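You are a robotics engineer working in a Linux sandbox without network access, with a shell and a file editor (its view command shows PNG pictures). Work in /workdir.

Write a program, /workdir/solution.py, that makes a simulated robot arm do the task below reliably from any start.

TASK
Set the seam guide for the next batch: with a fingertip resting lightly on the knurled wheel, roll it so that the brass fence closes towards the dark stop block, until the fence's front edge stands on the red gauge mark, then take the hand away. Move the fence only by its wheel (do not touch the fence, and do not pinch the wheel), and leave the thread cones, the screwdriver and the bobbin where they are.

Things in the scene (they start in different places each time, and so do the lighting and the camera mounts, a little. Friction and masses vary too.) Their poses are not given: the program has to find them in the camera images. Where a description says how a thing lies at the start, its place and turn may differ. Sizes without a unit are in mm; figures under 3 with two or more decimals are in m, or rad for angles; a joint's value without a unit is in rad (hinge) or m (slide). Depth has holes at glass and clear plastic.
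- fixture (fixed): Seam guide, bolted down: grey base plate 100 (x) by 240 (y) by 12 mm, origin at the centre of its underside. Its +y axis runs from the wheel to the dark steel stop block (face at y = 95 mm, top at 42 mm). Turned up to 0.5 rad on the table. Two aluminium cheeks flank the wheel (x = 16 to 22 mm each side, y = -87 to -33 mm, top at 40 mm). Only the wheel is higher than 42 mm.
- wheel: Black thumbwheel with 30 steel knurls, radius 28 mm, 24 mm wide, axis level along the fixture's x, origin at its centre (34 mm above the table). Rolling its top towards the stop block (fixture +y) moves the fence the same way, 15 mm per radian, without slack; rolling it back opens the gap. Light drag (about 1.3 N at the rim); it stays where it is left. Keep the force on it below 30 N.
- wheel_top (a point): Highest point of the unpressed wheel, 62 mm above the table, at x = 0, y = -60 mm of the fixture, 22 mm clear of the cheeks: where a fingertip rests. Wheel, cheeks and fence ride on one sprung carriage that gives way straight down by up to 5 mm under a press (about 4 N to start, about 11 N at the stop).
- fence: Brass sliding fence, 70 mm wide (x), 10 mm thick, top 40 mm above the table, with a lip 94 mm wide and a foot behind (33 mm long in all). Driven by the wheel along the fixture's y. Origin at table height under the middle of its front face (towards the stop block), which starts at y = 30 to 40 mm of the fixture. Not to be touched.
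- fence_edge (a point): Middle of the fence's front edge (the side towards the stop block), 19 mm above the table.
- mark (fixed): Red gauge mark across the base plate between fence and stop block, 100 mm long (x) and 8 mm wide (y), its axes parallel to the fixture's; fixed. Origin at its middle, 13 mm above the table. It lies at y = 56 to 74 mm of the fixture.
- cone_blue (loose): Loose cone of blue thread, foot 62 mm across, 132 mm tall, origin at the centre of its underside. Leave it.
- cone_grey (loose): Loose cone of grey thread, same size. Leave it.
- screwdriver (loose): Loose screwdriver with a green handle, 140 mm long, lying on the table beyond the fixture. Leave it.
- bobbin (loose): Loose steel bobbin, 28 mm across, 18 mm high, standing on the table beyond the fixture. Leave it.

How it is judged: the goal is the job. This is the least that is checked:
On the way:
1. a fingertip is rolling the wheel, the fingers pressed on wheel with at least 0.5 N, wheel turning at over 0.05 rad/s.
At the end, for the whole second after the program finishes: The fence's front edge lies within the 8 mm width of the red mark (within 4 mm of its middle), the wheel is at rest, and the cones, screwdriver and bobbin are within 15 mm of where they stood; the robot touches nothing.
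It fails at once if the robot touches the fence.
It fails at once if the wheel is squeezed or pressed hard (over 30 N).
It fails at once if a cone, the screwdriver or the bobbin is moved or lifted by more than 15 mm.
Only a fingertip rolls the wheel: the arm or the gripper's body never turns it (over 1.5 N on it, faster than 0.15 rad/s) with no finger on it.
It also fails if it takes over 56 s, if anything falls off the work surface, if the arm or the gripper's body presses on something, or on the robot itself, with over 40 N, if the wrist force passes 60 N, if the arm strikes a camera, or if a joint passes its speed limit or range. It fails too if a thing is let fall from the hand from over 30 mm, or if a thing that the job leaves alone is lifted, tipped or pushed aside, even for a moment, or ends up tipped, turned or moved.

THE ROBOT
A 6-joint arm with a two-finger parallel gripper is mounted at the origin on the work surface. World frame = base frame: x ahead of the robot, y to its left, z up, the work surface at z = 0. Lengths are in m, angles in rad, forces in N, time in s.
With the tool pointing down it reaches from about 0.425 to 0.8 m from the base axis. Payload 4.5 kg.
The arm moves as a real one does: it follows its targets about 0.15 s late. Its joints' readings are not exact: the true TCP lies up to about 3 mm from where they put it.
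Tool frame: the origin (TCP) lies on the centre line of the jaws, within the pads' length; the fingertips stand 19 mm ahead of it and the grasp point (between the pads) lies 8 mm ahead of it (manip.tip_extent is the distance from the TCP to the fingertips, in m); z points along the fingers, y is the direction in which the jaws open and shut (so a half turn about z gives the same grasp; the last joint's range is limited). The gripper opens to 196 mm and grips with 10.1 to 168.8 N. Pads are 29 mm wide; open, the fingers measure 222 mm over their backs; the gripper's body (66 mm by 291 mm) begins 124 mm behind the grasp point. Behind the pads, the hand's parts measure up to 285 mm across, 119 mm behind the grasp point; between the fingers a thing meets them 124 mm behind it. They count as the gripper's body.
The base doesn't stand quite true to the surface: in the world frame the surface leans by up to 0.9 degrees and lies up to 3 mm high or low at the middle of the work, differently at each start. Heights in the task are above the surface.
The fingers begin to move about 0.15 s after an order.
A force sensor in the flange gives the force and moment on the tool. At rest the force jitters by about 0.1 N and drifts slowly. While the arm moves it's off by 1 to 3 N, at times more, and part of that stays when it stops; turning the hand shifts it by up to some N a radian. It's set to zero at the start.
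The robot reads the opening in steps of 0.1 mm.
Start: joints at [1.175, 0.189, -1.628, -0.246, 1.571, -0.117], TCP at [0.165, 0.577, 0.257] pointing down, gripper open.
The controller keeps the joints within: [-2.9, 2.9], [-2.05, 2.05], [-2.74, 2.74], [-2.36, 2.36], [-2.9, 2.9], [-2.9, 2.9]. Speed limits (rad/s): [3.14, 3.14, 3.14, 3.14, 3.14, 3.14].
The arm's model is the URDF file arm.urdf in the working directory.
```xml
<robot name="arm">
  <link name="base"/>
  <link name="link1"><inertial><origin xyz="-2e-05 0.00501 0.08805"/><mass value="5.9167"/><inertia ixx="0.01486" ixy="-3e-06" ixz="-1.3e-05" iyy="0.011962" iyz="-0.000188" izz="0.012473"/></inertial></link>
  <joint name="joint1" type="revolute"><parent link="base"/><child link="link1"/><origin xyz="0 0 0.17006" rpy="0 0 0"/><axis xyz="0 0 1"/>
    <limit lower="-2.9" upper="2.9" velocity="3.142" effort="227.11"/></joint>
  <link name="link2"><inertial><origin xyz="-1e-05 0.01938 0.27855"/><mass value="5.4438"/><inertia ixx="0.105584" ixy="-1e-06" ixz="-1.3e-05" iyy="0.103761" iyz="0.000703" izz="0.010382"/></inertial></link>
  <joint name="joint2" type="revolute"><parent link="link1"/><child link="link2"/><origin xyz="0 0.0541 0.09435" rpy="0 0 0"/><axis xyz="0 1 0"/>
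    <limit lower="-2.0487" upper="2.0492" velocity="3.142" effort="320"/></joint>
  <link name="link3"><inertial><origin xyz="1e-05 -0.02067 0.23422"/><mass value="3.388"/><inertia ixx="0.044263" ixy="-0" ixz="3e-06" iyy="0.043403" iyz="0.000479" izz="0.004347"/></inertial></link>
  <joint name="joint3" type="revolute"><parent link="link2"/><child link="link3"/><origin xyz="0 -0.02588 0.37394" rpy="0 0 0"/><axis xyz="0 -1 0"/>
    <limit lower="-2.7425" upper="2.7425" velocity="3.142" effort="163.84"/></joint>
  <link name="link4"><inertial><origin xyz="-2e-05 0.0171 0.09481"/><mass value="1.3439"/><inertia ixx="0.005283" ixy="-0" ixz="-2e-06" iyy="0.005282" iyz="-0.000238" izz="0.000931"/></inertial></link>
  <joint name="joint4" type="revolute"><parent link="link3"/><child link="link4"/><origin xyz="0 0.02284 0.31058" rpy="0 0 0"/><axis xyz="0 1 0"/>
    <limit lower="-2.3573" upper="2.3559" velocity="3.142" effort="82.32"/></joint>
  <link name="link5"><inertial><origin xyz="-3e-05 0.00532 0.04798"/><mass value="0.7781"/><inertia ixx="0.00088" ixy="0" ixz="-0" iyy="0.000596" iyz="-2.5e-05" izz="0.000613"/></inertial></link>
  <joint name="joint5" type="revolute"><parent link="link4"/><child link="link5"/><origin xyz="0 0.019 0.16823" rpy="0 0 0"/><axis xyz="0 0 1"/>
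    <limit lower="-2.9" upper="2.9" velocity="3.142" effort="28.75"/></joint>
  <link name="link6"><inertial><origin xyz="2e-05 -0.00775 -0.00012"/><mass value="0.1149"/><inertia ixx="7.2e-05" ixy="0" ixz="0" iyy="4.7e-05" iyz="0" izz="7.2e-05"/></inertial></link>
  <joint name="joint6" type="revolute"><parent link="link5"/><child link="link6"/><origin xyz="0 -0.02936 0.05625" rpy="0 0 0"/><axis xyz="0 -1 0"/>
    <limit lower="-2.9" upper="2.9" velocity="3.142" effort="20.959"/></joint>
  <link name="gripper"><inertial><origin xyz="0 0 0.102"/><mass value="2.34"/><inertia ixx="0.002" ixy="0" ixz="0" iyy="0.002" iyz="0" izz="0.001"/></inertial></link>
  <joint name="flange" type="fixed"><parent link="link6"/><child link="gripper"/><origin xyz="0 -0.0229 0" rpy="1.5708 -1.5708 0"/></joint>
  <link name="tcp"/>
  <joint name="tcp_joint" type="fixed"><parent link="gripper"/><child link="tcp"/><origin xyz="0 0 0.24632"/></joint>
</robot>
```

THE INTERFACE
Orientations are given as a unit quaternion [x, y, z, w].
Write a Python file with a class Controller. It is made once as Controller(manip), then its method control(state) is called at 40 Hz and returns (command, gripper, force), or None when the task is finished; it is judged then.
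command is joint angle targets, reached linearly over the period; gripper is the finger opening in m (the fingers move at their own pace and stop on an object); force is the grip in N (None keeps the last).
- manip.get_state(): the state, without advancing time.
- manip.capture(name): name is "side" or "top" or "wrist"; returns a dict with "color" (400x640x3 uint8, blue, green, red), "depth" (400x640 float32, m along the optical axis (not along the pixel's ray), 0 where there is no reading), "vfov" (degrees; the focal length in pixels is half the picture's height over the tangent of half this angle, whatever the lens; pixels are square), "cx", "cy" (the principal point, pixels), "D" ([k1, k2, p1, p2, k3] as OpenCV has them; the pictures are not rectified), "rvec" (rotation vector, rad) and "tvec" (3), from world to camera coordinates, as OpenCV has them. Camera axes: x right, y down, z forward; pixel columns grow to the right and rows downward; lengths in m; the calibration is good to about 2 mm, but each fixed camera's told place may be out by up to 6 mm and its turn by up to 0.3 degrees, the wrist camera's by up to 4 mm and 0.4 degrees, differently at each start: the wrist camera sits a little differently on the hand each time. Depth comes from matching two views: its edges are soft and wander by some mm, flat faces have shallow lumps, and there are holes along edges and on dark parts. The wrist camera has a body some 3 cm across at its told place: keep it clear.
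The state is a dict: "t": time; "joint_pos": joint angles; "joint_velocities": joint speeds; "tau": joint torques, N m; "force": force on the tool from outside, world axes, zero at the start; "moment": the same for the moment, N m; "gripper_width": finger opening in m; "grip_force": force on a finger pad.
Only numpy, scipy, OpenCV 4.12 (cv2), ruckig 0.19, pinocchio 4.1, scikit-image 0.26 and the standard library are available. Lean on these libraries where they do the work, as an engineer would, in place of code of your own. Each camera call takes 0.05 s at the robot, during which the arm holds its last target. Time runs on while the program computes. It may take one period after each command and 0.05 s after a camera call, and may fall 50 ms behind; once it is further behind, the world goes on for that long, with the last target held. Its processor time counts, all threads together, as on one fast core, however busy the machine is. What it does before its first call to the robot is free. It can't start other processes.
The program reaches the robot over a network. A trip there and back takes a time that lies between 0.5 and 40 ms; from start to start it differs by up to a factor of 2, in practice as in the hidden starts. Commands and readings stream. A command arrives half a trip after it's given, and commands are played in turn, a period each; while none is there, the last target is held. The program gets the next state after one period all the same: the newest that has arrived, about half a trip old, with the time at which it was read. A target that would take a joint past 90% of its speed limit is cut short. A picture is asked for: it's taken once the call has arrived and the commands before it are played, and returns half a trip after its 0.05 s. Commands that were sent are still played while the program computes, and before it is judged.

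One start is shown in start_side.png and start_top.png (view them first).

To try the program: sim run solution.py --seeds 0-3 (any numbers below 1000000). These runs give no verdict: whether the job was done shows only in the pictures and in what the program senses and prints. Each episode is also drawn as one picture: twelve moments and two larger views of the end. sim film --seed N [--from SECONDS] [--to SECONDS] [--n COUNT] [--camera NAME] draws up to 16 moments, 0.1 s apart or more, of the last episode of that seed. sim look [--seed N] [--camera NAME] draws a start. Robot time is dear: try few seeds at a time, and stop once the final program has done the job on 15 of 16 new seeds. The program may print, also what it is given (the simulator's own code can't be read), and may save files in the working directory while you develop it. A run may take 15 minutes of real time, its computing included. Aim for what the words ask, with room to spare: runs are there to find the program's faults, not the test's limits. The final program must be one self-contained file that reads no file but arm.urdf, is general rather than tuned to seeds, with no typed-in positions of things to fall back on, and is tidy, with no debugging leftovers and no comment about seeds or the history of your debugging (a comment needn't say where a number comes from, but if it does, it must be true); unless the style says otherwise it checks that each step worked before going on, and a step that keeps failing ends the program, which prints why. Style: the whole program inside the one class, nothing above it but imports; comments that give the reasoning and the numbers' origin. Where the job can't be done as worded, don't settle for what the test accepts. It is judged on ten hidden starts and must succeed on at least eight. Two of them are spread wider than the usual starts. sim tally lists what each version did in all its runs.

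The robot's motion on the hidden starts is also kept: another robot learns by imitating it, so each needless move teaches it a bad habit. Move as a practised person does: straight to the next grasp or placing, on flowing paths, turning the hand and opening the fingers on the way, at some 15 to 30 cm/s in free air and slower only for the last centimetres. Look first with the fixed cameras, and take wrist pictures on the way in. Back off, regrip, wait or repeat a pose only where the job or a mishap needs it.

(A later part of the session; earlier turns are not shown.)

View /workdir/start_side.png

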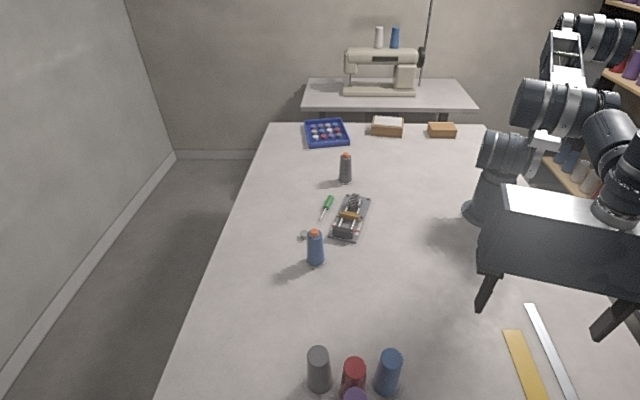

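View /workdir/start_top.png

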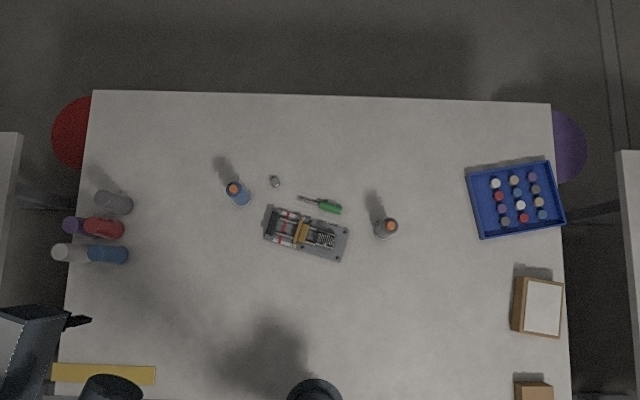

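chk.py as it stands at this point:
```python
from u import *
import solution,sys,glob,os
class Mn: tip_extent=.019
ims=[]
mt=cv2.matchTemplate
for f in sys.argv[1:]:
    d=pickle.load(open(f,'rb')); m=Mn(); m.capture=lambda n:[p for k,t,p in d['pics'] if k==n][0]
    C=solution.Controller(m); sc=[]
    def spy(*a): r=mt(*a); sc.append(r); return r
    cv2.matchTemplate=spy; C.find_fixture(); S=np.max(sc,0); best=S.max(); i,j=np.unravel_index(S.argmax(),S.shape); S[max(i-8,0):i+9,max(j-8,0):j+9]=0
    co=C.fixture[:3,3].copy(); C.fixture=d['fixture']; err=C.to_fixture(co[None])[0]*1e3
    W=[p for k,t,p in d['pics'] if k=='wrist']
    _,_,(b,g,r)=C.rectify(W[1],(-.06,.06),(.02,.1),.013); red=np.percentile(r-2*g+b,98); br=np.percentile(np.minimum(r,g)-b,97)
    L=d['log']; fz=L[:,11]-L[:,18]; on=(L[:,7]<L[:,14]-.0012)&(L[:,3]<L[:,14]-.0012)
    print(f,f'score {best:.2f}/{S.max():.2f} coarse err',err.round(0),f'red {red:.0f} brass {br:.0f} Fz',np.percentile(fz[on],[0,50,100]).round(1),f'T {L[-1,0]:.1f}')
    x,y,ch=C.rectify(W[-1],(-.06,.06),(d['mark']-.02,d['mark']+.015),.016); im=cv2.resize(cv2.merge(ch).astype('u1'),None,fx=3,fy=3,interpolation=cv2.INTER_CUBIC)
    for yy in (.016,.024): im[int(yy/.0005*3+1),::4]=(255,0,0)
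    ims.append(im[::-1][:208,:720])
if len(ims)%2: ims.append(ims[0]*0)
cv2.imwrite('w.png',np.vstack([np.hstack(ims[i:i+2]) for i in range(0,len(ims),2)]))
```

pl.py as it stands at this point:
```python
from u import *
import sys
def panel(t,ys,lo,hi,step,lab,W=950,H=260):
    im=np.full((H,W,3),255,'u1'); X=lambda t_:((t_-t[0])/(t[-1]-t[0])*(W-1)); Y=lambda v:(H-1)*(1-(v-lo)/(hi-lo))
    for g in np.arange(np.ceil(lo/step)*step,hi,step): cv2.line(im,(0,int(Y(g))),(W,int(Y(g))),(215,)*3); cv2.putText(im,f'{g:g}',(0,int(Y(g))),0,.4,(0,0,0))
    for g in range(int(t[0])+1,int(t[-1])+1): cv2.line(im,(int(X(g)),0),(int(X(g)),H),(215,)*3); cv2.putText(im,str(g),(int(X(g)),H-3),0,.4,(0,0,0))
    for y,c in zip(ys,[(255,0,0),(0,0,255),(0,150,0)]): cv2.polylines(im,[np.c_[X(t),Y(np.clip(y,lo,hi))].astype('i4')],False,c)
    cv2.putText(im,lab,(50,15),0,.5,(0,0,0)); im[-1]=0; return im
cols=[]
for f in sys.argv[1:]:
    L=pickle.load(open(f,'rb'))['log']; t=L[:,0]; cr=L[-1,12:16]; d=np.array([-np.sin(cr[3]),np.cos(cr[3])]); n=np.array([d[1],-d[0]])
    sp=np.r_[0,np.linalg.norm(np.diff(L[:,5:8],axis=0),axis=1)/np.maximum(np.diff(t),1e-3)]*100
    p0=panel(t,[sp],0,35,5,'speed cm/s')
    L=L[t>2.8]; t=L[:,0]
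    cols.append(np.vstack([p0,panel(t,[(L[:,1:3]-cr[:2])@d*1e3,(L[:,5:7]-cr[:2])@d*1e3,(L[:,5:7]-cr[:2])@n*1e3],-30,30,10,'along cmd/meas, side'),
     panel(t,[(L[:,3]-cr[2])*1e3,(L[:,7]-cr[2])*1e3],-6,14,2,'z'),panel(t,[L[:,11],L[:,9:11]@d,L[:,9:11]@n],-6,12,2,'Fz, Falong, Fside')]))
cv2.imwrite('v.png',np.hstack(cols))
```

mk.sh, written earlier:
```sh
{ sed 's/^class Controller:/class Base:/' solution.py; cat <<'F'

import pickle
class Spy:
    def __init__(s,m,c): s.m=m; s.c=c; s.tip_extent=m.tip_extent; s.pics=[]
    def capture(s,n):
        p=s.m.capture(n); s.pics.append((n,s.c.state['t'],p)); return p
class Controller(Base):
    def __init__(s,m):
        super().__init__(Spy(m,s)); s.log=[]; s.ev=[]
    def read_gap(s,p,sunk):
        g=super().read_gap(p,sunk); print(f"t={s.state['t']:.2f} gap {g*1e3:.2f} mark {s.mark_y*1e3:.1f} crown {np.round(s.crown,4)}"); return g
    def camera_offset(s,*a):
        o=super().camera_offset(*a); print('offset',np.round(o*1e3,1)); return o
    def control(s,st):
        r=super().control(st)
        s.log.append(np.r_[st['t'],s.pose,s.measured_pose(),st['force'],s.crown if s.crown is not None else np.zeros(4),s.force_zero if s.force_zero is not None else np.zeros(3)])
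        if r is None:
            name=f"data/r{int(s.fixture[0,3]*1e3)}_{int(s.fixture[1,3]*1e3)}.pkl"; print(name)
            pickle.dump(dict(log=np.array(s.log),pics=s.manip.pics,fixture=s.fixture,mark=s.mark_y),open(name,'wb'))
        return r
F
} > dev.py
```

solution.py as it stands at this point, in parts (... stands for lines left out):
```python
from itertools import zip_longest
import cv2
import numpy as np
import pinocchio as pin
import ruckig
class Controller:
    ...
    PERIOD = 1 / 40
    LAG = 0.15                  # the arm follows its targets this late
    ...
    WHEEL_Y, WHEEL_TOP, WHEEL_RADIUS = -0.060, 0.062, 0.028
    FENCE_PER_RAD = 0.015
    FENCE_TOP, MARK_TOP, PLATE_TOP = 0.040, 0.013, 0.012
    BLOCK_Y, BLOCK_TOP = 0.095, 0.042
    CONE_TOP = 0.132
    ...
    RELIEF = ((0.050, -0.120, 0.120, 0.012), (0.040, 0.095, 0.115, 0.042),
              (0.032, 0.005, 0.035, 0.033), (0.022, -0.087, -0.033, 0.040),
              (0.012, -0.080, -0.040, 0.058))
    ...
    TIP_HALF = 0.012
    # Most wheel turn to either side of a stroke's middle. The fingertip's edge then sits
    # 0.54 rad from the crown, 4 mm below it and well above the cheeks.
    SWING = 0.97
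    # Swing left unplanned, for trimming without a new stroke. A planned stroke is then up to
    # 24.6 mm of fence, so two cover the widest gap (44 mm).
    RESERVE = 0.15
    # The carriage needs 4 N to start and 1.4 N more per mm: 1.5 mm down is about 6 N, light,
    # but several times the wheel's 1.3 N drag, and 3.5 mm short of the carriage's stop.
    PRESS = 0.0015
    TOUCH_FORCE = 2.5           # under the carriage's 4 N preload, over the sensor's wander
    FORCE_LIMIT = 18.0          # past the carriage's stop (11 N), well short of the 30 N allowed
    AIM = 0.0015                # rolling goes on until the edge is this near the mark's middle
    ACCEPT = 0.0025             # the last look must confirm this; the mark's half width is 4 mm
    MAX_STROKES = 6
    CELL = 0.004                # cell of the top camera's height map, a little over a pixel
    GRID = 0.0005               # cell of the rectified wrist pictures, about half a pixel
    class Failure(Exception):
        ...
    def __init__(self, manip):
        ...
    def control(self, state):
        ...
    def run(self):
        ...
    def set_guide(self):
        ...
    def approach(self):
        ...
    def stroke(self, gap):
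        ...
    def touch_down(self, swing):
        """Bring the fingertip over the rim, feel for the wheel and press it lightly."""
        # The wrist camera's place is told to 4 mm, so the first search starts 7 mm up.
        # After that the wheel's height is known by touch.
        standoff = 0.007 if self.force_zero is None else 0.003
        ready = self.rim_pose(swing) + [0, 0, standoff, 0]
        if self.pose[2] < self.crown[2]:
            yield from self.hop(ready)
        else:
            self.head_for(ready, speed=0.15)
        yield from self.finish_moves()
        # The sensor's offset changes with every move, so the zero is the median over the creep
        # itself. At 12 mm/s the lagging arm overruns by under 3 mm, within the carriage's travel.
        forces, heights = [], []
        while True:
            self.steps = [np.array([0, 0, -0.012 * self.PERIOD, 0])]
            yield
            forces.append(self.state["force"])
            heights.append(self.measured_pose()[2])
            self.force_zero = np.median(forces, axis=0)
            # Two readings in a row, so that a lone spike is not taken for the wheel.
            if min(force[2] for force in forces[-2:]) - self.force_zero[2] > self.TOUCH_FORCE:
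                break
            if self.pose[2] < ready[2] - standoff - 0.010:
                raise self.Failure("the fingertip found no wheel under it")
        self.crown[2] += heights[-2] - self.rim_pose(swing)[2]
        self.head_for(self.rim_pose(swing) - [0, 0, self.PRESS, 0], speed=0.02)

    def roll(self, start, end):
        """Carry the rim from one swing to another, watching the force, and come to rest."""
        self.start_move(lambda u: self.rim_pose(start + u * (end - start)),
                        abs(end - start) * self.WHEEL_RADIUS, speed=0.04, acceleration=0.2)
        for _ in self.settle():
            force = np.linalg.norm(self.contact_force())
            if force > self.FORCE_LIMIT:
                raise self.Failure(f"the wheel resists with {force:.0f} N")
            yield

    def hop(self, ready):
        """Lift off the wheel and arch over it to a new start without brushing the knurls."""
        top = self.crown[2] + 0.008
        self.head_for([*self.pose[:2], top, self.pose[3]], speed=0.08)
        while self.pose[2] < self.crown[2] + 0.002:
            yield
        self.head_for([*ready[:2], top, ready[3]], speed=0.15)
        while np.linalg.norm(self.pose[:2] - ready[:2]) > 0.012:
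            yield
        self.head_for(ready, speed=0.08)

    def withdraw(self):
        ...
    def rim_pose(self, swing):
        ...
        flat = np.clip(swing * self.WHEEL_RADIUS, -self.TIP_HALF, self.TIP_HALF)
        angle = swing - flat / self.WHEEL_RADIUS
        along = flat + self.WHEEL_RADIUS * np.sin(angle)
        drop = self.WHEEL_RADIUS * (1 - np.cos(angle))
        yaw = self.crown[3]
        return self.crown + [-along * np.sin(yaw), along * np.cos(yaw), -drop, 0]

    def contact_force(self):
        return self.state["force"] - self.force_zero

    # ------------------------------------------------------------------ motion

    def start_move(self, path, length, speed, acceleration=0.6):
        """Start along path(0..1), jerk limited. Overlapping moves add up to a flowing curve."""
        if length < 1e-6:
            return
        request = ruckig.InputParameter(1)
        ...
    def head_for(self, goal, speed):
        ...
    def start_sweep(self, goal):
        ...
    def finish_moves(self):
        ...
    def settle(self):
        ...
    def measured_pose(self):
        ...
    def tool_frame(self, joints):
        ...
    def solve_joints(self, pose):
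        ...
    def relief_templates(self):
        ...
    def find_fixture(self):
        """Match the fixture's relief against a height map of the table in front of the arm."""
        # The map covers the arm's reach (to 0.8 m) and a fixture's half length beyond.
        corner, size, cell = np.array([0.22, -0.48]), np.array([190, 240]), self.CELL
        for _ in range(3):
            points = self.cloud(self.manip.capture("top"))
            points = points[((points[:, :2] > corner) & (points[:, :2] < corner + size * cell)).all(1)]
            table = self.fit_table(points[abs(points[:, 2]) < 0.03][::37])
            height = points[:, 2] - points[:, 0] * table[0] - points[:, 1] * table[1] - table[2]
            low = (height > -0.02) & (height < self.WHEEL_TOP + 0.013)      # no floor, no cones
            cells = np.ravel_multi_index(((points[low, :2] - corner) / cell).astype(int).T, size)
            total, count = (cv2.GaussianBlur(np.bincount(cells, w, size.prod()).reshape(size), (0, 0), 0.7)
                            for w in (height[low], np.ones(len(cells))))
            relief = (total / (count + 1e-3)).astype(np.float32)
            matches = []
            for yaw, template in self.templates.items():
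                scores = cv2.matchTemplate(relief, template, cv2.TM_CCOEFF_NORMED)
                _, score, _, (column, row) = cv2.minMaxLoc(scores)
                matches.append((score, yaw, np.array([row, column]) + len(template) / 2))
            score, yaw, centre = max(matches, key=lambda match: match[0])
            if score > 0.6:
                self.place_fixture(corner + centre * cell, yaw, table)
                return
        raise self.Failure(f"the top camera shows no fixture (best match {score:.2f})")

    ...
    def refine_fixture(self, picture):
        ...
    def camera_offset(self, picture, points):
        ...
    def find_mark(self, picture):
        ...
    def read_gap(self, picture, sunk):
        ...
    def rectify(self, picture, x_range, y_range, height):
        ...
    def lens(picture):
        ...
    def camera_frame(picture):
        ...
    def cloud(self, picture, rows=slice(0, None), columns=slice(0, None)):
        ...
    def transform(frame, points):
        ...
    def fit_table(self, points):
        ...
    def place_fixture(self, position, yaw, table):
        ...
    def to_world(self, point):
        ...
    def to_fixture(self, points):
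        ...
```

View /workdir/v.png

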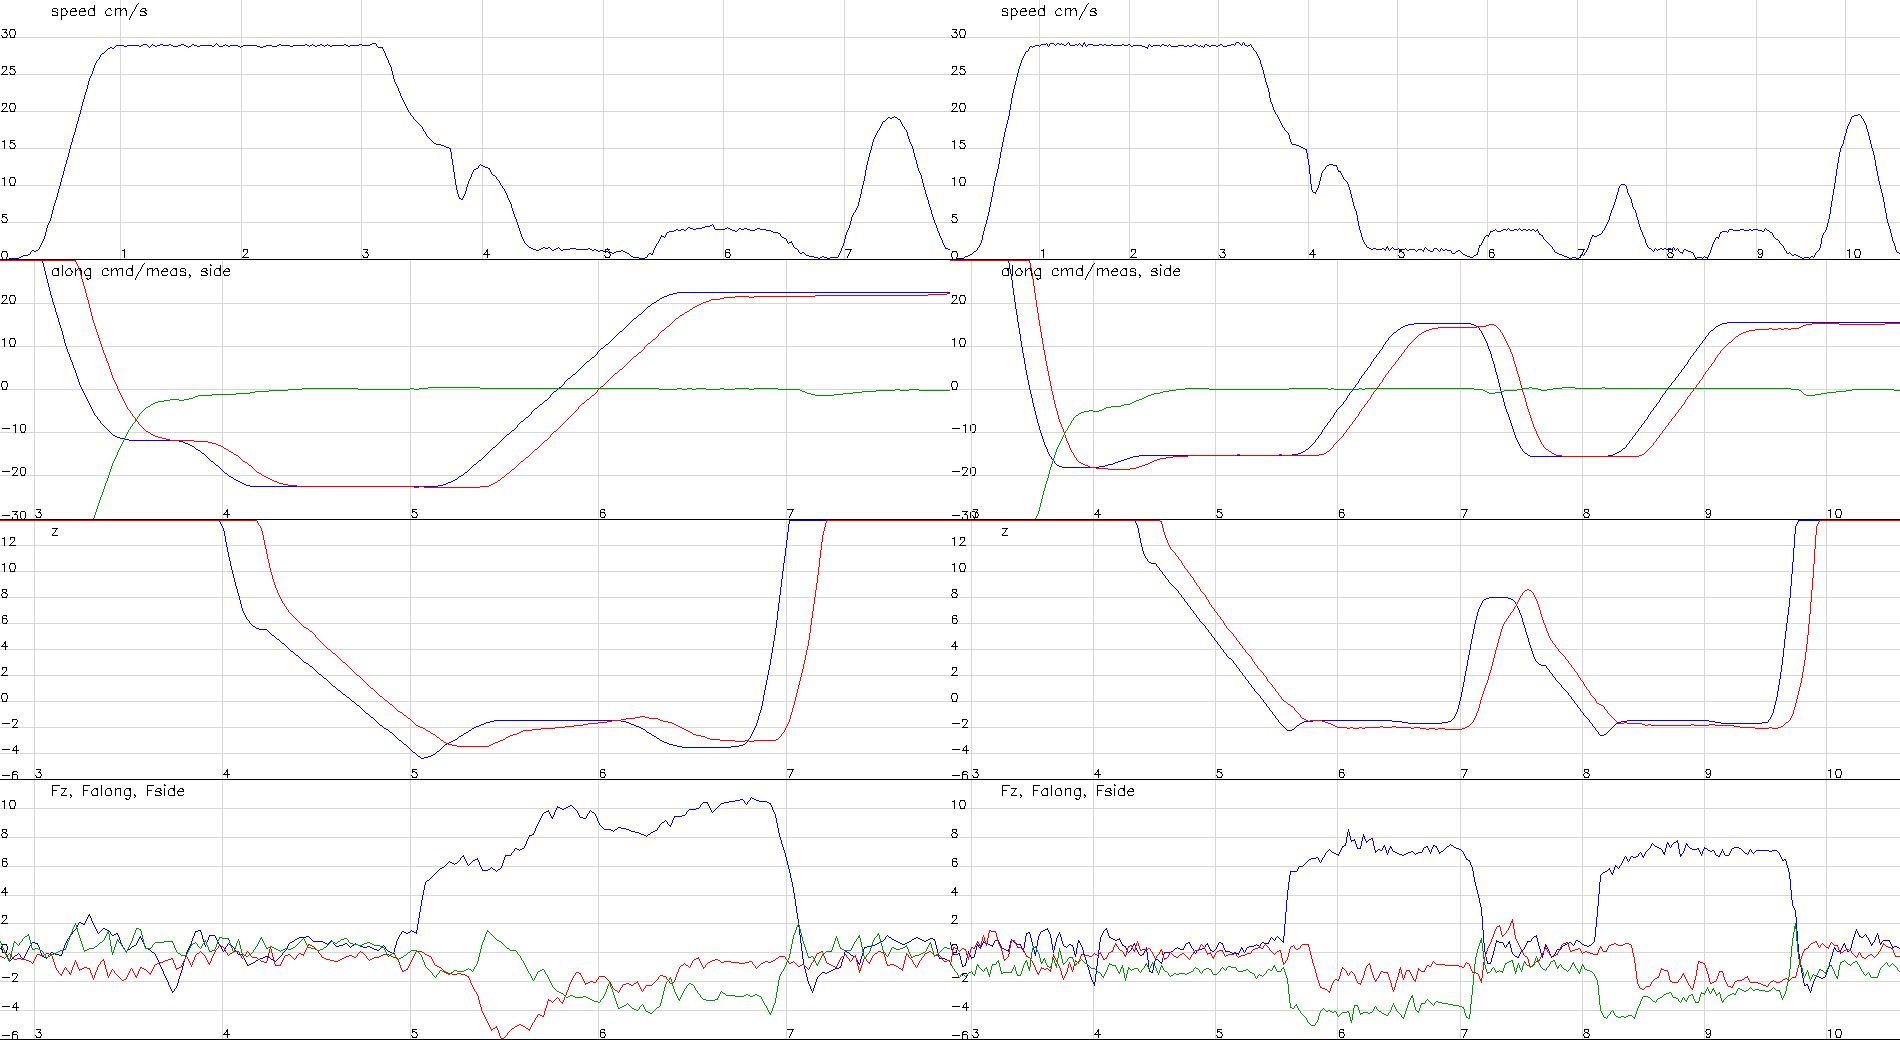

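```bash
cd /workdir; python3 - <<'E'
s=open('solution.py').read()
def rep(a,b):
    global s
    assert s.count(a)==1,a
    s=s.replace(a,b)
def between(a,b,new):
    global s
    i=s.index(a); j=s.index(b,i); s=s[:i]+new+s[j:]
between("    # The carriage needs","    TOUCH_FORCE",'''    # The carriage needs 4 N to start and 11 N at its stop, 5 mm down. A press of 6 N is light,
    # yet several times the wheel's 1.3 N drag, and leaves 3.5 mm of the travel free.
    SPRING = (11.0 - 4.0) / 0.005
    PRESS_FORCE = 6.0
    PRESS = (PRESS_FORCE - 4.0) / SPRING
''')
between("    def roll(","    def hop(",'''    def roll(self, start, end):
        """Carry the rim from one swing to another under a steady press, and come to rest."""
        self.start_move(lambda u: self.rim_pose(start + u * (end - start)),
                        abs(end - start) * self.WHEEL_RADIUS, speed=0.04, acceleration=0.2)
        for _ in self.settle():
            force = self.state["force"] - self.force_zero
            if np.linalg.norm(force) > self.FORCE_LIMIT:
                raise self.Failure(f"the wheel resists with {np.linalg.norm(force):.0f} N")
            # An edge that lands between two knurls feels the wheel too low, so the height is
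            # trimmed by the force: over three lags, so as not to swing, and at 5 mm/s at most.
            rate = np.clip((force[2] - self.PRESS_FORCE) / self.SPRING / (3 * self.LAG), -0.005, 0.005)
            self.pose[2] += rate * self.PERIOD
            self.crown[2] += rate * self.PERIOD
            yield

''')
between("    def contact_force","    # ------------------------------------------------------------------ motion","")
rep("            if score > 0.6:","            if score > 0.7:     # the fixture scores about 0.9, anything else up to about 0.6")
open('solution.py','w').write(s)
E
sh mk.sh; mv data/r* old; sim run dev.py --seeds 5 | grep -v drawn;sim run dev.py --seeds 8-10 | grep -v drawn; python3 chk.py $(ls -tr data/r*); python3 pl.py $(ls -tr data/r* | head -2); cat solution.py
```

View /workdir/v.png

```text
seed 5: ran (9.24 s)
  peaks (forces smoothed over 0.04 s; joint_speed as a share of its limit): {'wrist_N': 10.37, 'joint_speed': 0.21}
  printed:
    offset [1.3 4.3]
    t=3.64 gap 24.43 mark 63.5 crown [ 0.6153 -0.107   0.0597 -0.225 ]
    t=6.68 gap 0.82 mark 63.5 crown [ 0.6153 -0.107   0.0614 -0.225 ]
    t=7.87 gap 0.25 mark 63.5 crown [ 0.6153 -0.107   0.0614 -0.225 ]
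    Done: the fence's edge is 0.3 mm from the mark's middle.
    data/r630_-43.pkl
1 run
seed 8: ran (10.82 s)
  peaks (forces smoothed over 0.04 s; joint_speed as a share of its limit): {'wrist_N': 8.55, 'joint_speed': 0.28}
  printed:
    offset [-1.9 -0.5]
    t=2.92 gap 31.12 mark 63.1 crown [0.5151 0.0855 0.0648 0.2801]
    t=5.68 gap 16.27 mark 63.1 crown [0.5151 0.0855 0.0633 0.2801]
    t=8.30 gap 0.74 mark 63.1 crown [0.5151 0.0855 0.0633 0.2801]
    t=9.46 gap 0.13 mark 63.1 crown [0.5151 0.0855 0.0633 0.2801]
    Done: the fence's edge is 0.1 mm from the mark's middle.
    data/r496_142.pkl
seed 9: ran (11.11 s)
  peaks (forces smoothed over 0.04 s; joint_speed as a share of its limit): {'wrist_N': 7.23, 'joint_speed': 0.26}
  printed:
    offset [0.1 1.6]
    t=3.38 gap 32.73 mark 72.5 crown [ 0.618  -0.0015  0.0615  0.2716]
    t=5.95 gap 17.44 mark 72.5 crown [ 0.618  -0.0015  0.0619  0.2716]
    t=8.57 gap 0.64 mark 72.5 crown [ 0.618  -0.0015  0.062   0.2716]
    t=9.73 gap 0.37 mark 72.5 crown [ 0.618  -0.0015  0.062   0.2716]
    Done: the fence's edge is 0.4 mm from the mark's middle.
    data/r601_57.pkl
seed 10: ran (10.81 s)
  peaks (forces smoothed over 0.04 s; joint_speed as a share of its limit): {'wrist_N': 7.67, 'joint_speed': 0.2}
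  printed:
    offset [-4.   0.1]
    t=3.80 gap 25.80 mark 59.0 crown [ 0.6015 -0.1617  0.0593 -0.3577]
    t=5.94 gap 13.24 mark 59.0 crown [ 0.6015 -0.1617  0.0631 -0.3577]
    t=8.27 gap 0.37 mark 59.0 crown [ 0.6015 -0.1617  0.0635 -0.3577]
    t=9.43 gap 0.26 mark 59.0 crown [ 0.6015 -0.1617  0.0635 -0.3577]
    Done: the fence's edge is 0.3 mm from the mark's middle.
    data/r617_-104.pkl
3 run
data/r630_-43.pkl score 0.92/0.55 coarse err [-4.  0. -1.] red 61 brass 49 Fz [0.4 6.7 9.7] T 7.9
data/r617_-104.pkl score 0.93/0.54 coarse err [4. 0. 5.] red 63 brass 57 Fz [4.9 6.4 7.8] T 9.4
data/r601_57.pkl score 0.93/0.55 coarse err [5. 3. 1.] red 38 brass 42 Fz [5.2 6.1 6.9] T 9.7
data/r496_142.pkl score 0.92/0.55 coarse err [-3.  0.  4.] red 67 brass 44 Fz [0.1 6.4 8.2] T 9.5
from itertools import zip_longest

import cv2
import numpy as np
import pinocchio as pin
import ruckig


class Controller:
    """Sets the seam guide by stroking its thumbwheel with the tip of the shut fingers.

    The top camera finds the fixture. On the way down the wrist camera places the wheel
    exactly and reads the gap from fence to mark. The fingertip feels for the wheel, rolls
    it like a rack on a pinion, and the gap is read again after every stroke.

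    The hand points down with its x axis along the fixture's +y. That lays the fingertip's
    long side along the stroke and puts the wrist camera almost over the fence.
    A hand pose is [x, y, z, yaw] of the fingertip. Units are m, rad, s and N.
    """

    PERIOD = 1 / 40
    LAG = 0.15                  # the arm follows its targets this late

    # Sizes from the task's description, in the fixture's frame.
    WHEEL_Y, WHEEL_TOP, WHEEL_RADIUS = -0.060, 0.062, 0.028
    FENCE_PER_RAD = 0.015
    FENCE_TOP, MARK_TOP, PLATE_TOP = 0.040, 0.013, 0.012
    BLOCK_Y, BLOCK_TOP = 0.095, 0.042
    CONE_TOP = 0.132
    # Boxes (half width, y from, y to, top) that make up the fixture seen from above: plate,
    # stop block, fence at the middle of its starting range, cheeks, crown of the wheel.
    # Sizes that the description leaves out are estimates from the pictures.
    RELIEF = ((0.050, -0.120, 0.120, 0.012), (0.040, 0.095, 0.115, 0.042),
              (0.032, 0.005, 0.035, 0.033), (0.022, -0.087, -0.033, 0.040),
              (0.012, -0.080, -0.040, 0.058))

    # Half the fingertip's length along the stroke, as the wrist camera's depth shows it.
    TIP_HALF = 0.012
    # Most wheel turn to either side of a stroke's middle. The fingertip's edge then sits
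    # 0.54 rad from the crown, 4 mm below it and well above the cheeks.
    SWING = 0.97
    # Swing left unplanned, for trimming without a new stroke. A planned stroke is then up to
    # 24.6 mm of fence, so two cover the widest gap (44 mm).
    RESERVE = 0.15
    # The carriage needs 4 N to start and 11 N at its stop, 5 mm down. A press of 6 N is light,
    # yet several times the wheel's 1.3 N drag, and leaves 3.5 mm of the travel free.
    SPRING = (11.0 - 4.0) / 0.005
    PRESS_FORCE = 6.0
    PRESS = (PRESS_FORCE - 4.0) / SPRING
    TOUCH_FORCE = 2.5           # under the carriage's 4 N preload, over the sensor's wander
    FORCE_LIMIT = 18.0          # past the carriage's stop (11 N), well short of the 30 N allowed
    AIM = 0.0015                # rolling goes on until the edge is this near the mark's middle
    ACCEPT = 0.0025             # the last look must confirm this; the mark's half width is 4 mm
    MAX_STROKES = 6
    CELL = 0.004                # cell of the top camera's height map, a little over a pixel
    GRID = 0.0005               # cell of the rectified wrist pictures, about half a pixel

    class Failure(Exception):
        """A step did not work and the job cannot go on."""

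    def __init__(self, manip):
        cv2.setNumThreads(1)
        self.manip = manip
        self.model = pin.buildModelFromUrdf("arm.urdf")
        self.data = self.model.createData()
        self.tcp = self.model.getFrameId("tcp")
        self.templates = self.relief_templates()
        self.state = None
        self.joints = None      # last joint targets
        self.pose = None        # last commanded hand pose
        self.steps = []         # the hand's displacements in the coming periods
        self.mount = None       # wrist camera in the tool frame, as told
        self.fixture = None     # fixture frame to world, as the cameras see it
        self.mark_y = None      # the mark's middle, along the fixture
        self.crown = None       # hand pose with the fingertip's middle just on the wheel's top
        self.force_zero = None  # the force reading just before the last touch
        self.script = self.run()

    def control(self, state):
        self.state = state
        if self.pose is None:
            self.joints = np.array(state["joint_pos"])
            self.pose = self.measured_pose()
        try:
            next(self.script)
        except StopIteration:
            return None
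        if self.steps:
            self.pose = self.pose + self.steps.pop(0)
        self.joints = self.solve_joints(self.pose)
        # The fingers shut on the way in and stay shut, gently, so they cannot pinch the wheel.
        return self.joints, 0.0, 10.1

    # ------------------------------------------------------------------ the job
    # These are generators: each yield lets one control period pass.

    def run(self):
        try:
            yield from self.set_guide()
        except self.Failure as failure:
            print(f"Stopped: {failure}")
            self.steps = []
            if self.crown is not None:
                yield from self.withdraw()

    def set_guide(self):
        # Noted at rest, the camera's place on the hand tells where the hand is in later pictures.
        camera = self.camera_frame(self.manip.capture("wrist"))
        self.mount = self.tool_frame(self.state["joint_pos"]).actInv(camera)
        self.find_fixture()
        gap = yield from self.approach()
        for _ in range(self.MAX_STROKES):
            before = gap
            gap = yield from self.stroke(gap)
            if abs(gap) <= self.AIM:
                yield from self.withdraw()
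                gap = self.read_gap(self.manip.capture("wrist"), sunk=0.0)
                if abs(gap) <= self.ACCEPT:
                    print(f"Done: the fence's edge is {abs(gap) * 1e3:.1f} mm from the mark's middle.")
                    return
            elif abs(gap) > abs(before) - self.AIM:
                print("The stroke brought the fence no nearer; trying again.")
        raise self.Failure(f"the fence is {gap * 1e3:.1f} mm off after {self.MAX_STROKES} strokes")

    def approach(self):
        """Sweep to the wheel and down in one curve, looking on the way. Returns the gap."""
        # Until the gap is read, head for the start of a stroke of middling length.
        above = self.rim_pose(-0.6) + [0, 0, 0.030, 0]
        cruise = above.copy()
        cruise[2] = self.fixture[2, 3] + self.CONE_TOP + 0.045
        self.start_sweep(cruise)
        # The descent begins in the sweep's last 7 cm, so the fingertip only drops below the
        # cones' tops over the base plate. The gripper's body, 130 mm up, always clears them.
        while np.linalg.norm(self.pose[:2] - cruise[:2]) > 0.07:
            yield
        self.head_for(above, speed=0.15)
        while self.pose[2] > above[2] + 0.025:
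            yield
        for _ in range(3):
            try:
                picture = self.manip.capture("wrist")
                self.refine_fixture(picture)
                return self.read_gap(picture, sunk=0.0)
            except self.Failure as failure:
                reason = failure
                yield from self.settle()
        raise reason

    def stroke(self, gap):
        """Set the fingertip on the wheel and roll the gap, or an equal share. Returns the rest."""
        turn = gap / self.FENCE_PER_RAD
        turn /= np.ceil(abs(turn) / (2 * (self.SWING - self.RESERVE)))
        swing = -turn / 2
        yield from self.touch_down(swing)
        for _ in range(3):
            yield from self.roll(swing, swing + turn)
            swing += turn
            gap = self.read_gap(self.manip.capture("wrist"), sunk=self.PRESS)
            turn = gap / self.FENCE_PER_RAD
            if abs(gap) <= self.AIM or abs(swing + turn) > self.SWING:
                break
        return gap

    def touch_down(self, swing):
        """Bring the fingertip over the rim, feel for the wheel and press it lightly."""
        # The wrist camera's place is told to 4 mm, so the first search starts 7 mm up.
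        # After that the wheel's height is known by touch.
        standoff = 0.007 if self.force_zero is None else 0.003
        ready = self.rim_pose(swing) + [0, 0, standoff, 0]
        if self.pose[2] < self.crown[2]:
            yield from self.hop(ready)
        else:
            self.head_for(ready, speed=0.15)
        yield from self.finish_moves()
        # The sensor's offset changes with every move, so the zero is the median over the creep
        # itself. At 12 mm/s the lagging arm overruns by under 3 mm, within the carriage's travel.
        forces, heights = [], []
        while True:
            self.steps = [np.array([0, 0, -0.012 * self.PERIOD, 0])]
            yield
            forces.append(self.state["force"])
            heights.append(self.measured_pose()[2])
            self.force_zero = np.median(forces, axis=0)
            # Two readings in a row, so that a lone spike is not taken for the wheel.
            if min(force[2] for force in forces[-2:]) - self.force_zero[2] > self.TOUCH_FORCE:
                break
            if self.pose[2] < ready[2] - standoff - 0.010:
                raise self.Failure("the fingertip found no wheel under it")
        self.crown[2] += heights[-2] - self.rim_pose(swing)[2]
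        self.head_for(self.rim_pose(swing) - [0, 0, self.PRESS, 0], speed=0.02)

    def roll(self, start, end):
        """Carry the rim from one swing to another under a steady press, and come to rest."""
        self.start_move(lambda u: self.rim_pose(start + u * (end - start)),
                        abs(end - start) * self.WHEEL_RADIUS, speed=0.04, acceleration=0.2)
        for _ in self.settle():
            force = self.state["force"] - self.force_zero
            if np.linalg.norm(force) > self.FORCE_LIMIT:
                raise self.Failure(f"the wheel resists with {np.linalg.norm(force):.0f} N")
            # An edge that lands between two knurls feels the wheel too low, so the height is
            # trimmed by the force: over three lags, so as not to swing, and at 5 mm/s at most.
            rate = np.clip((force[2] - self.PRESS_FORCE) / self.SPRING / (3 * self.LAG), -0.005, 0.005)
            self.pose[2] += rate * self.PERIOD
            self.crown[2] += rate * self.PERIOD
            yield

    def hop(self, ready):
        """Lift off the wheel and arch over it to a new start without brushing the knurls."""
        top = self.crown[2] + 0.008
        self.head_for([*self.pose[:2], top, self.pose[3]], speed=0.08)
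        while self.pose[2] < self.crown[2] + 0.002:
            yield
        self.head_for([*ready[:2], top, ready[3]], speed=0.15)
        while np.linalg.norm(self.pose[:2] - ready[:2]) > 0.012:
            yield
        self.head_for(ready, speed=0.08)

    def withdraw(self):
        """Lift straight up, which leaves the wheel as it is and keeps the fence in view."""
        self.head_for([*self.pose[:2], max(self.crown[2] + 0.10, self.pose[2]), self.pose[3]], speed=0.2)
        yield from self.settle()

    def rim_pose(self, swing):
        """Hand pose on the unpressed wheel, `swing` rad of rolling from a stroke's middle.

        The flat of the fingertip drives the crown like a rack. Past its ends, the
        fingertip's edge stays on its spot of the rim and follows that round the axle.
        """
        flat = np.clip(swing * self.WHEEL_RADIUS, -self.TIP_HALF, self.TIP_HALF)
        angle = swing - flat / self.WHEEL_RADIUS
        along = flat + self.WHEEL_RADIUS * np.sin(angle)
        drop = self.WHEEL_RADIUS * (1 - np.cos(angle))
        yaw = self.crown[3]
        return self.crown + [-along * np.sin(yaw), along * np.cos(yaw), -drop, 0]

    # ------------------------------------------------------------------ motion

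    def start_move(self, path, length, speed, acceleration=0.6):
        """Start along path(0..1), jerk limited. Overlapping moves add up to a flowing curve."""
        if length < 1e-6:
            return
        request = ruckig.InputParameter(1)
        request.target_position = [1.0]
        request.max_velocity = [speed / length]
        request.max_acceleration = [acceleration / length]
        request.max_jerk = [acceleration / 0.1 / length]    # full acceleration after 0.1 s
        timing = ruckig.Trajectory(1)
        ruckig.Ruckig(1).calculate(request, timing)
        times = np.linspace(0, timing.duration, int(np.ceil(timing.duration / self.PERIOD)) + 1)
        steps = np.diff([path(timing.at_time(t)[0][0]) for t in times], axis=0)
        self.steps = [old + new for old, new in zip_longest(self.steps, steps, fillvalue=0.0)]

    def head_for(self, goal, speed):
        """Add the straight move that makes the moves under way end at `goal`."""
        shift = goal - (self.pose + sum(self.steps))
        # A turn counts as the travel of the gripper body's ends, 0.15 m from its axis.
        self.start_move(lambda u: u * shift, np.linalg.norm(shift * [1, 1, 1, 0.15]), speed)

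    def start_sweep(self, goal):
        """The long move: straight, or bowed outwards where that would leave the arm's reach."""
        start = self.pose
        middle = (start + goal) / 2
        bow = np.zeros(4)
        bow[:2] = middle[:2] * max(0.45 / np.linalg.norm(middle[:2]) - 1, 0.0)
        self.start_move(lambda u: u * (goal - start) + 4 * u * (1 - u) * bow,
                        np.linalg.norm((goal - start)[:3]), speed=0.29)

    def finish_moves(self):
        while self.steps:
            yield

    def settle(self):
        """Let the moves end and the lagging arm catch up."""
        yield from self.finish_moves()
        for _ in range(round(self.LAG / self.PERIOD)):
            yield

    def measured_pose(self):
        tool = self.tool_frame(self.state["joint_pos"])
        tip = tool.act(np.array([0, 0, self.manip.tip_extent]))
        return np.append(tip, np.arctan2(-tool.rotation[0, 0], tool.rotation[1, 0]))

    def tool_frame(self, joints):
        pin.framesForwardKinematics(self.model, self.data, np.asarray(joints))
        return self.data.oMf[self.tcp].copy()

    def solve_joints(self, pose):
        """Newton steps from the last targets; one period's motion is small, so three do."""
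        cos, sin = np.cos(pose[3]), np.sin(pose[3])
        goal = pin.SE3(np.array([[-sin, cos, 0], [cos, sin, 0], [0, 0, -1]]),
                       pose[:3] + [0, 0, self.manip.tip_extent])
        joints = self.joints
        for _ in range(3):
            error = pin.log6(self.tool_frame(joints).actInv(goal)).vector
            jacobian = pin.computeFrameJacobian(self.model, self.data, joints, self.tcp)
            joints = joints + np.linalg.solve(jacobian, error)
        return joints

    # ------------------------------------------------------------------ the top camera

    def relief_templates(self):
        """The fixture's height map at every turn it may have, with room to spare."""
        axis = np.arange(-35, 36) * self.CELL
        east, north = np.meshgrid(axis, axis, indexing="ij")
        templates = {}
        for yaw in np.arange(-1.0, 1.01, 0.04):
            x = east * np.cos(yaw) + north * np.sin(yaw)
            y = north * np.cos(yaw) - east * np.sin(yaw)
            relief = np.zeros(x.shape, np.float32)
            for half_width, y_from, y_to, top in self.RELIEF:
                relief[(abs(x) < half_width) & (y > y_from) & (y < y_to)] = top
            templates[yaw] = cv2.GaussianBlur(relief, (0, 0), 1)
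        return templates

    def find_fixture(self):
        """Match the fixture's relief against a height map of the table in front of the arm."""
        # The map covers the arm's reach (to 0.8 m) and a fixture's half length beyond.
        corner, size, cell = np.array([0.22, -0.48]), np.array([190, 240]), self.CELL
        for _ in range(3):
            points = self.cloud(self.manip.capture("top"))
            points = points[((points[:, :2] > corner) & (points[:, :2] < corner + size * cell)).all(1)]
            table = self.fit_table(points[abs(points[:, 2]) < 0.03][::37])
            height = points[:, 2] - points[:, 0] * table[0] - points[:, 1] * table[1] - table[2]
            low = (height > -0.02) & (height < self.WHEEL_TOP + 0.013)      # no floor, no cones
            cells = np.ravel_multi_index(((points[low, :2] - corner) / cell).astype(int).T, size)
            total, count = (cv2.GaussianBlur(np.bincount(cells, w, size.prod()).reshape(size), (0, 0), 0.7)
                            for w in (height[low], np.ones(len(cells))))
            relief = (total / (count + 1e-3)).astype(np.float32)
            matches = []
            for yaw, template in self.templates.items():
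                scores = cv2.matchTemplate(relief, template, cv2.TM_CCOEFF_NORMED)
                _, score, _, (column, row) = cv2.minMaxLoc(scores)
                matches.append((score, yaw, np.array([row, column]) + len(template) / 2))
            score, yaw, centre = max(matches, key=lambda match: match[0])
            if score > 0.7:     # the fixture scores about 0.9, anything else up to about 0.6
                self.place_fixture(corner + centre * cell, yaw, table)
                return
        raise self.Failure(f"the top camera shows no fixture (best match {score:.2f})")

    # ------------------------------------------------------------------ the wrist camera

    def refine_fixture(self, picture):
        """Correct the fixture's pose, find the mark, and place the wheel for the fingertip."""
        points = self.cloud(picture, rows=slice(0, 260), columns=slice(180, 460))
        local = self.to_fixture(points)
        beside = (abs(local[:, 0]) > 0.07) & (abs(local[:, 1]) < 0.2) & (abs(local[:, 2]) < 0.02)
        table = self.fit_table(points[beside][::11])
        self.place_fixture(self.fixture[:2, 3], self.crown[3], table)

        # The mark spans the plate, so it gives the fixture's centre line and its turn.
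        middle, turn = self.find_mark(picture)
        self.place_fixture(self.to_world([*middle, 0])[:2], self.crown[3] + turn, table)
        # The origin is now under the mark; the stop block's face says how far along that is.
        x, y, z = self.to_fixture(points).T
        rise = (z - self.PLATE_TOP) / (self.BLOCK_TOP - self.PLATE_TOP)
        face = y[(abs(x) < 0.035) & (y > 0.010) & (y < 0.050) & (rise > 0.55) & (rise < 0.85)]
        if len(face) < 10:
            raise self.Failure("the wrist camera shows no stop block")
        self.mark_y = self.BLOCK_Y - np.percentile(face, 25)
        self.place_fixture(self.to_world([0, -self.mark_y, 0])[:2], self.crown[3], table)

        x, y, z = self.to_fixture(points).T
        y, z = y - self.WHEEL_Y, z - (self.WHEEL_TOP - self.WHEEL_RADIUS)
        rim = np.hypot(y, z)[(abs(x) < 0.008) & (y > 0.008) & (y < 0.025) & (z > 0) & (z < 0.033)]
        if len(rim) < 10 or abs(np.median(rim) - self.WHEEL_RADIUS) > 0.005:
            raise self.Failure("the wheel is not where the mark and the stop block put it")
        self.crown[:2] -= self.camera_offset(picture, points)

    def camera_offset(self, picture, points):
        """How far the wrist camera misplaces things sideways, judged by the shut fingers."""
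        tool = self.camera_frame(picture) * self.mount.inverse()
        x, y, z = self.transform(tool.inverse().homogeneous, points).T
        fingers = (abs(x) < 0.025) & (abs(y) < 0.025) & (abs(z + 0.015) < 0.015)
        if fingers.sum() < 50:
            return np.zeros(2)
        offset = [np.median(x[fingers]) - self.TIP_HALF, np.percentile(y[fingers], [10, 90]).mean()]
        return tool.rotation[:2, :2] @ np.clip(offset, -0.006, 0.006)

    def find_mark(self, picture):
        """The mark's middle and its turn, both in the fixture's frame as known so far."""
        x, y, (blue, green, red) = self.rectify(picture, (-0.075, 0.075), (0.025, 0.105), self.MARK_TOP)
        redness = red - 2 * green + blue        # about zero for greys, below zero for brass
        redness -= np.median(redness)
        rows, columns = np.nonzero(redness > max(0.4 * np.percentile(redness, 98), 12))
        if len(rows) < 500:
            raise self.Failure("the wrist camera shows no red mark")
        spots = np.column_stack([x[columns], y[rows]])
        line = cv2.fitLine((spots * 1e3).astype(np.float32), cv2.DIST_HUBER, 3, 0.01, 0.001).ravel()
        direction, centre = line[:2] * np.sign(line[0]), line[2:] * 1e-3
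        along, across = ((spots - centre) @ [[direction[0], -direction[1]], direction[::-1]]).T
        # The guide rods hide parts of the mark, so its ends give its middle.
        ends = np.percentile(along[abs(across) < 0.005], [1, 99])
        if abs(np.ptp(ends) - 0.100) > 0.012:
            raise self.Failure("the red mark is not seen whole")
        return centre + ends.mean() * direction, np.arctan2(direction[1], direction[0])

    def read_gap(self, picture, sunk):
        """Distance from the fence's front to the mark's middle, with the carriage `sunk` down.

        The camera is behind the fence's face, so the brass ends at the face's upper edge.
        """
        _, y, (blue, green, red) = self.rectify(picture, (-0.028, 0.028), (0.010, 0.100), self.FENCE_TOP - sunk)
        brass = np.median(np.minimum(red, green) - blue, axis=1)       # about zero for red and grey
        floor = np.percentile(brass, 20)
        if brass.max() - floor < 15:
            raise self.Failure("the wrist camera shows no fence")
        front = np.flatnonzero(brass > (brass.max() + floor) / 2)[-1]
        # The edge lies halfway between the colour of the fence's top and that of the ground.
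        span = round(0.004 / self.GRID)
        if not span <= front < len(y) - span:
            raise self.Failure("the fence is outside its travel")
        profile = brass[front - span:front + span + 1]
        share = np.clip((profile - profile[-1]) / (profile[0] - profile[-1]), 0, 1)
        return self.mark_y - (y[front - span] + (share.sum() - 0.5) * self.GRID)

    def rectify(self, picture, x_range, y_range, height):
        """A plan view of the plane at `height` over the fixture: its x, its y, its colours."""
        x, y = np.arange(*x_range, self.GRID), np.arange(*y_range, self.GRID)
        grid = [[self.GRID, 0, x[0]], [0, self.GRID, y[0]], [0, 0, height], [0, 0, 1]]
        view = np.column_stack([cv2.Rodrigues(picture["rvec"])[0], picture["tvec"]])
        maps = cv2.initUndistortRectifyMap(self.lens(picture), picture["D"],
                                           np.linalg.inv(view @ self.fixture @ grid),
                                           np.eye(3), (len(x), len(y)), cv2.CV_32FC1)
        return x, y, cv2.split(cv2.remap(picture["color"], *maps, cv2.INTER_LINEAR).astype(np.float32))

    # ------------------------------------------------------------------ geometry

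    @staticmethod
    def lens(picture):
        focal = len(picture["depth"]) / 2 / np.tan(np.radians(picture["vfov"]) / 2)
        return np.array([[focal, 0, picture["cx"]], [0, focal, picture["cy"]], [0, 0, 1]])

    @staticmethod
    def camera_frame(picture):
        return pin.SE3(cv2.Rodrigues(picture["rvec"])[0], np.asarray(picture["tvec"], float)).inverse()

    def cloud(self, picture, rows=slice(0, None), columns=slice(0, None)):
        """World points of the pixels that have a depth."""
        depth = picture["depth"][rows, columns]
        v, u = np.nonzero(depth)
        pixels = np.column_stack([u + columns.start, v + rows.start]).astype(float)
        rays = cv2.undistortPoints(pixels[:, None], self.lens(picture), picture["D"])[:, 0]
        points = np.column_stack([rays, np.ones(len(rays))]) * depth[v, u, None]
        return self.transform(self.camera_frame(picture).homogeneous, points)

    @staticmethod
    def transform(frame, points):
        # OpenCV does this on one thread; numpy's matrix product would cost several threads' time.
        return cv2.transform(points[:, None], frame[:3])[:, 0]

    def fit_table(self, points):
        """The plane z = a x + b y + c, fitted again and again without what stands on it."""
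        if len(points) < 100:
            raise self.Failure("too little of the table is seen")
        terms = np.column_stack([points[:, :2], np.ones(len(points))])
        flat = np.ones(len(points), bool)
        for tolerance in (0.010, 0.006, 0.004, 0.004):
            plane = np.linalg.lstsq(terms[flat], points[flat, 2], rcond=None)[0]
            flat = abs(terms @ plane - points[:, 2]) < tolerance
        return plane

    def place_fixture(self, position, yaw, table):
        """Stand the fixture's frame on the leaning table, and the wheel's crown with it."""
        up = np.array([-table[0], -table[1], 1]) / np.linalg.norm([*table[:2], 1])
        side = np.cross([-np.sin(yaw), np.cos(yaw), 0], up)
        side /= np.linalg.norm(side)
        origin = [*position, table @ [*position, 1]]
        self.fixture = np.vstack([np.column_stack([side, np.cross(up, side), up, origin]), [0, 0, 0, 1]])
        self.crown = np.append(self.to_world([0, self.WHEEL_Y, self.WHEEL_TOP]), yaw)

    def to_world(self, point):
        return self.fixture[:3, :3] @ point + self.fixture[:3, 3]

    def to_fixture(self, points):
        return self.transform(np.linalg.inv(self.fixture), points)
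```

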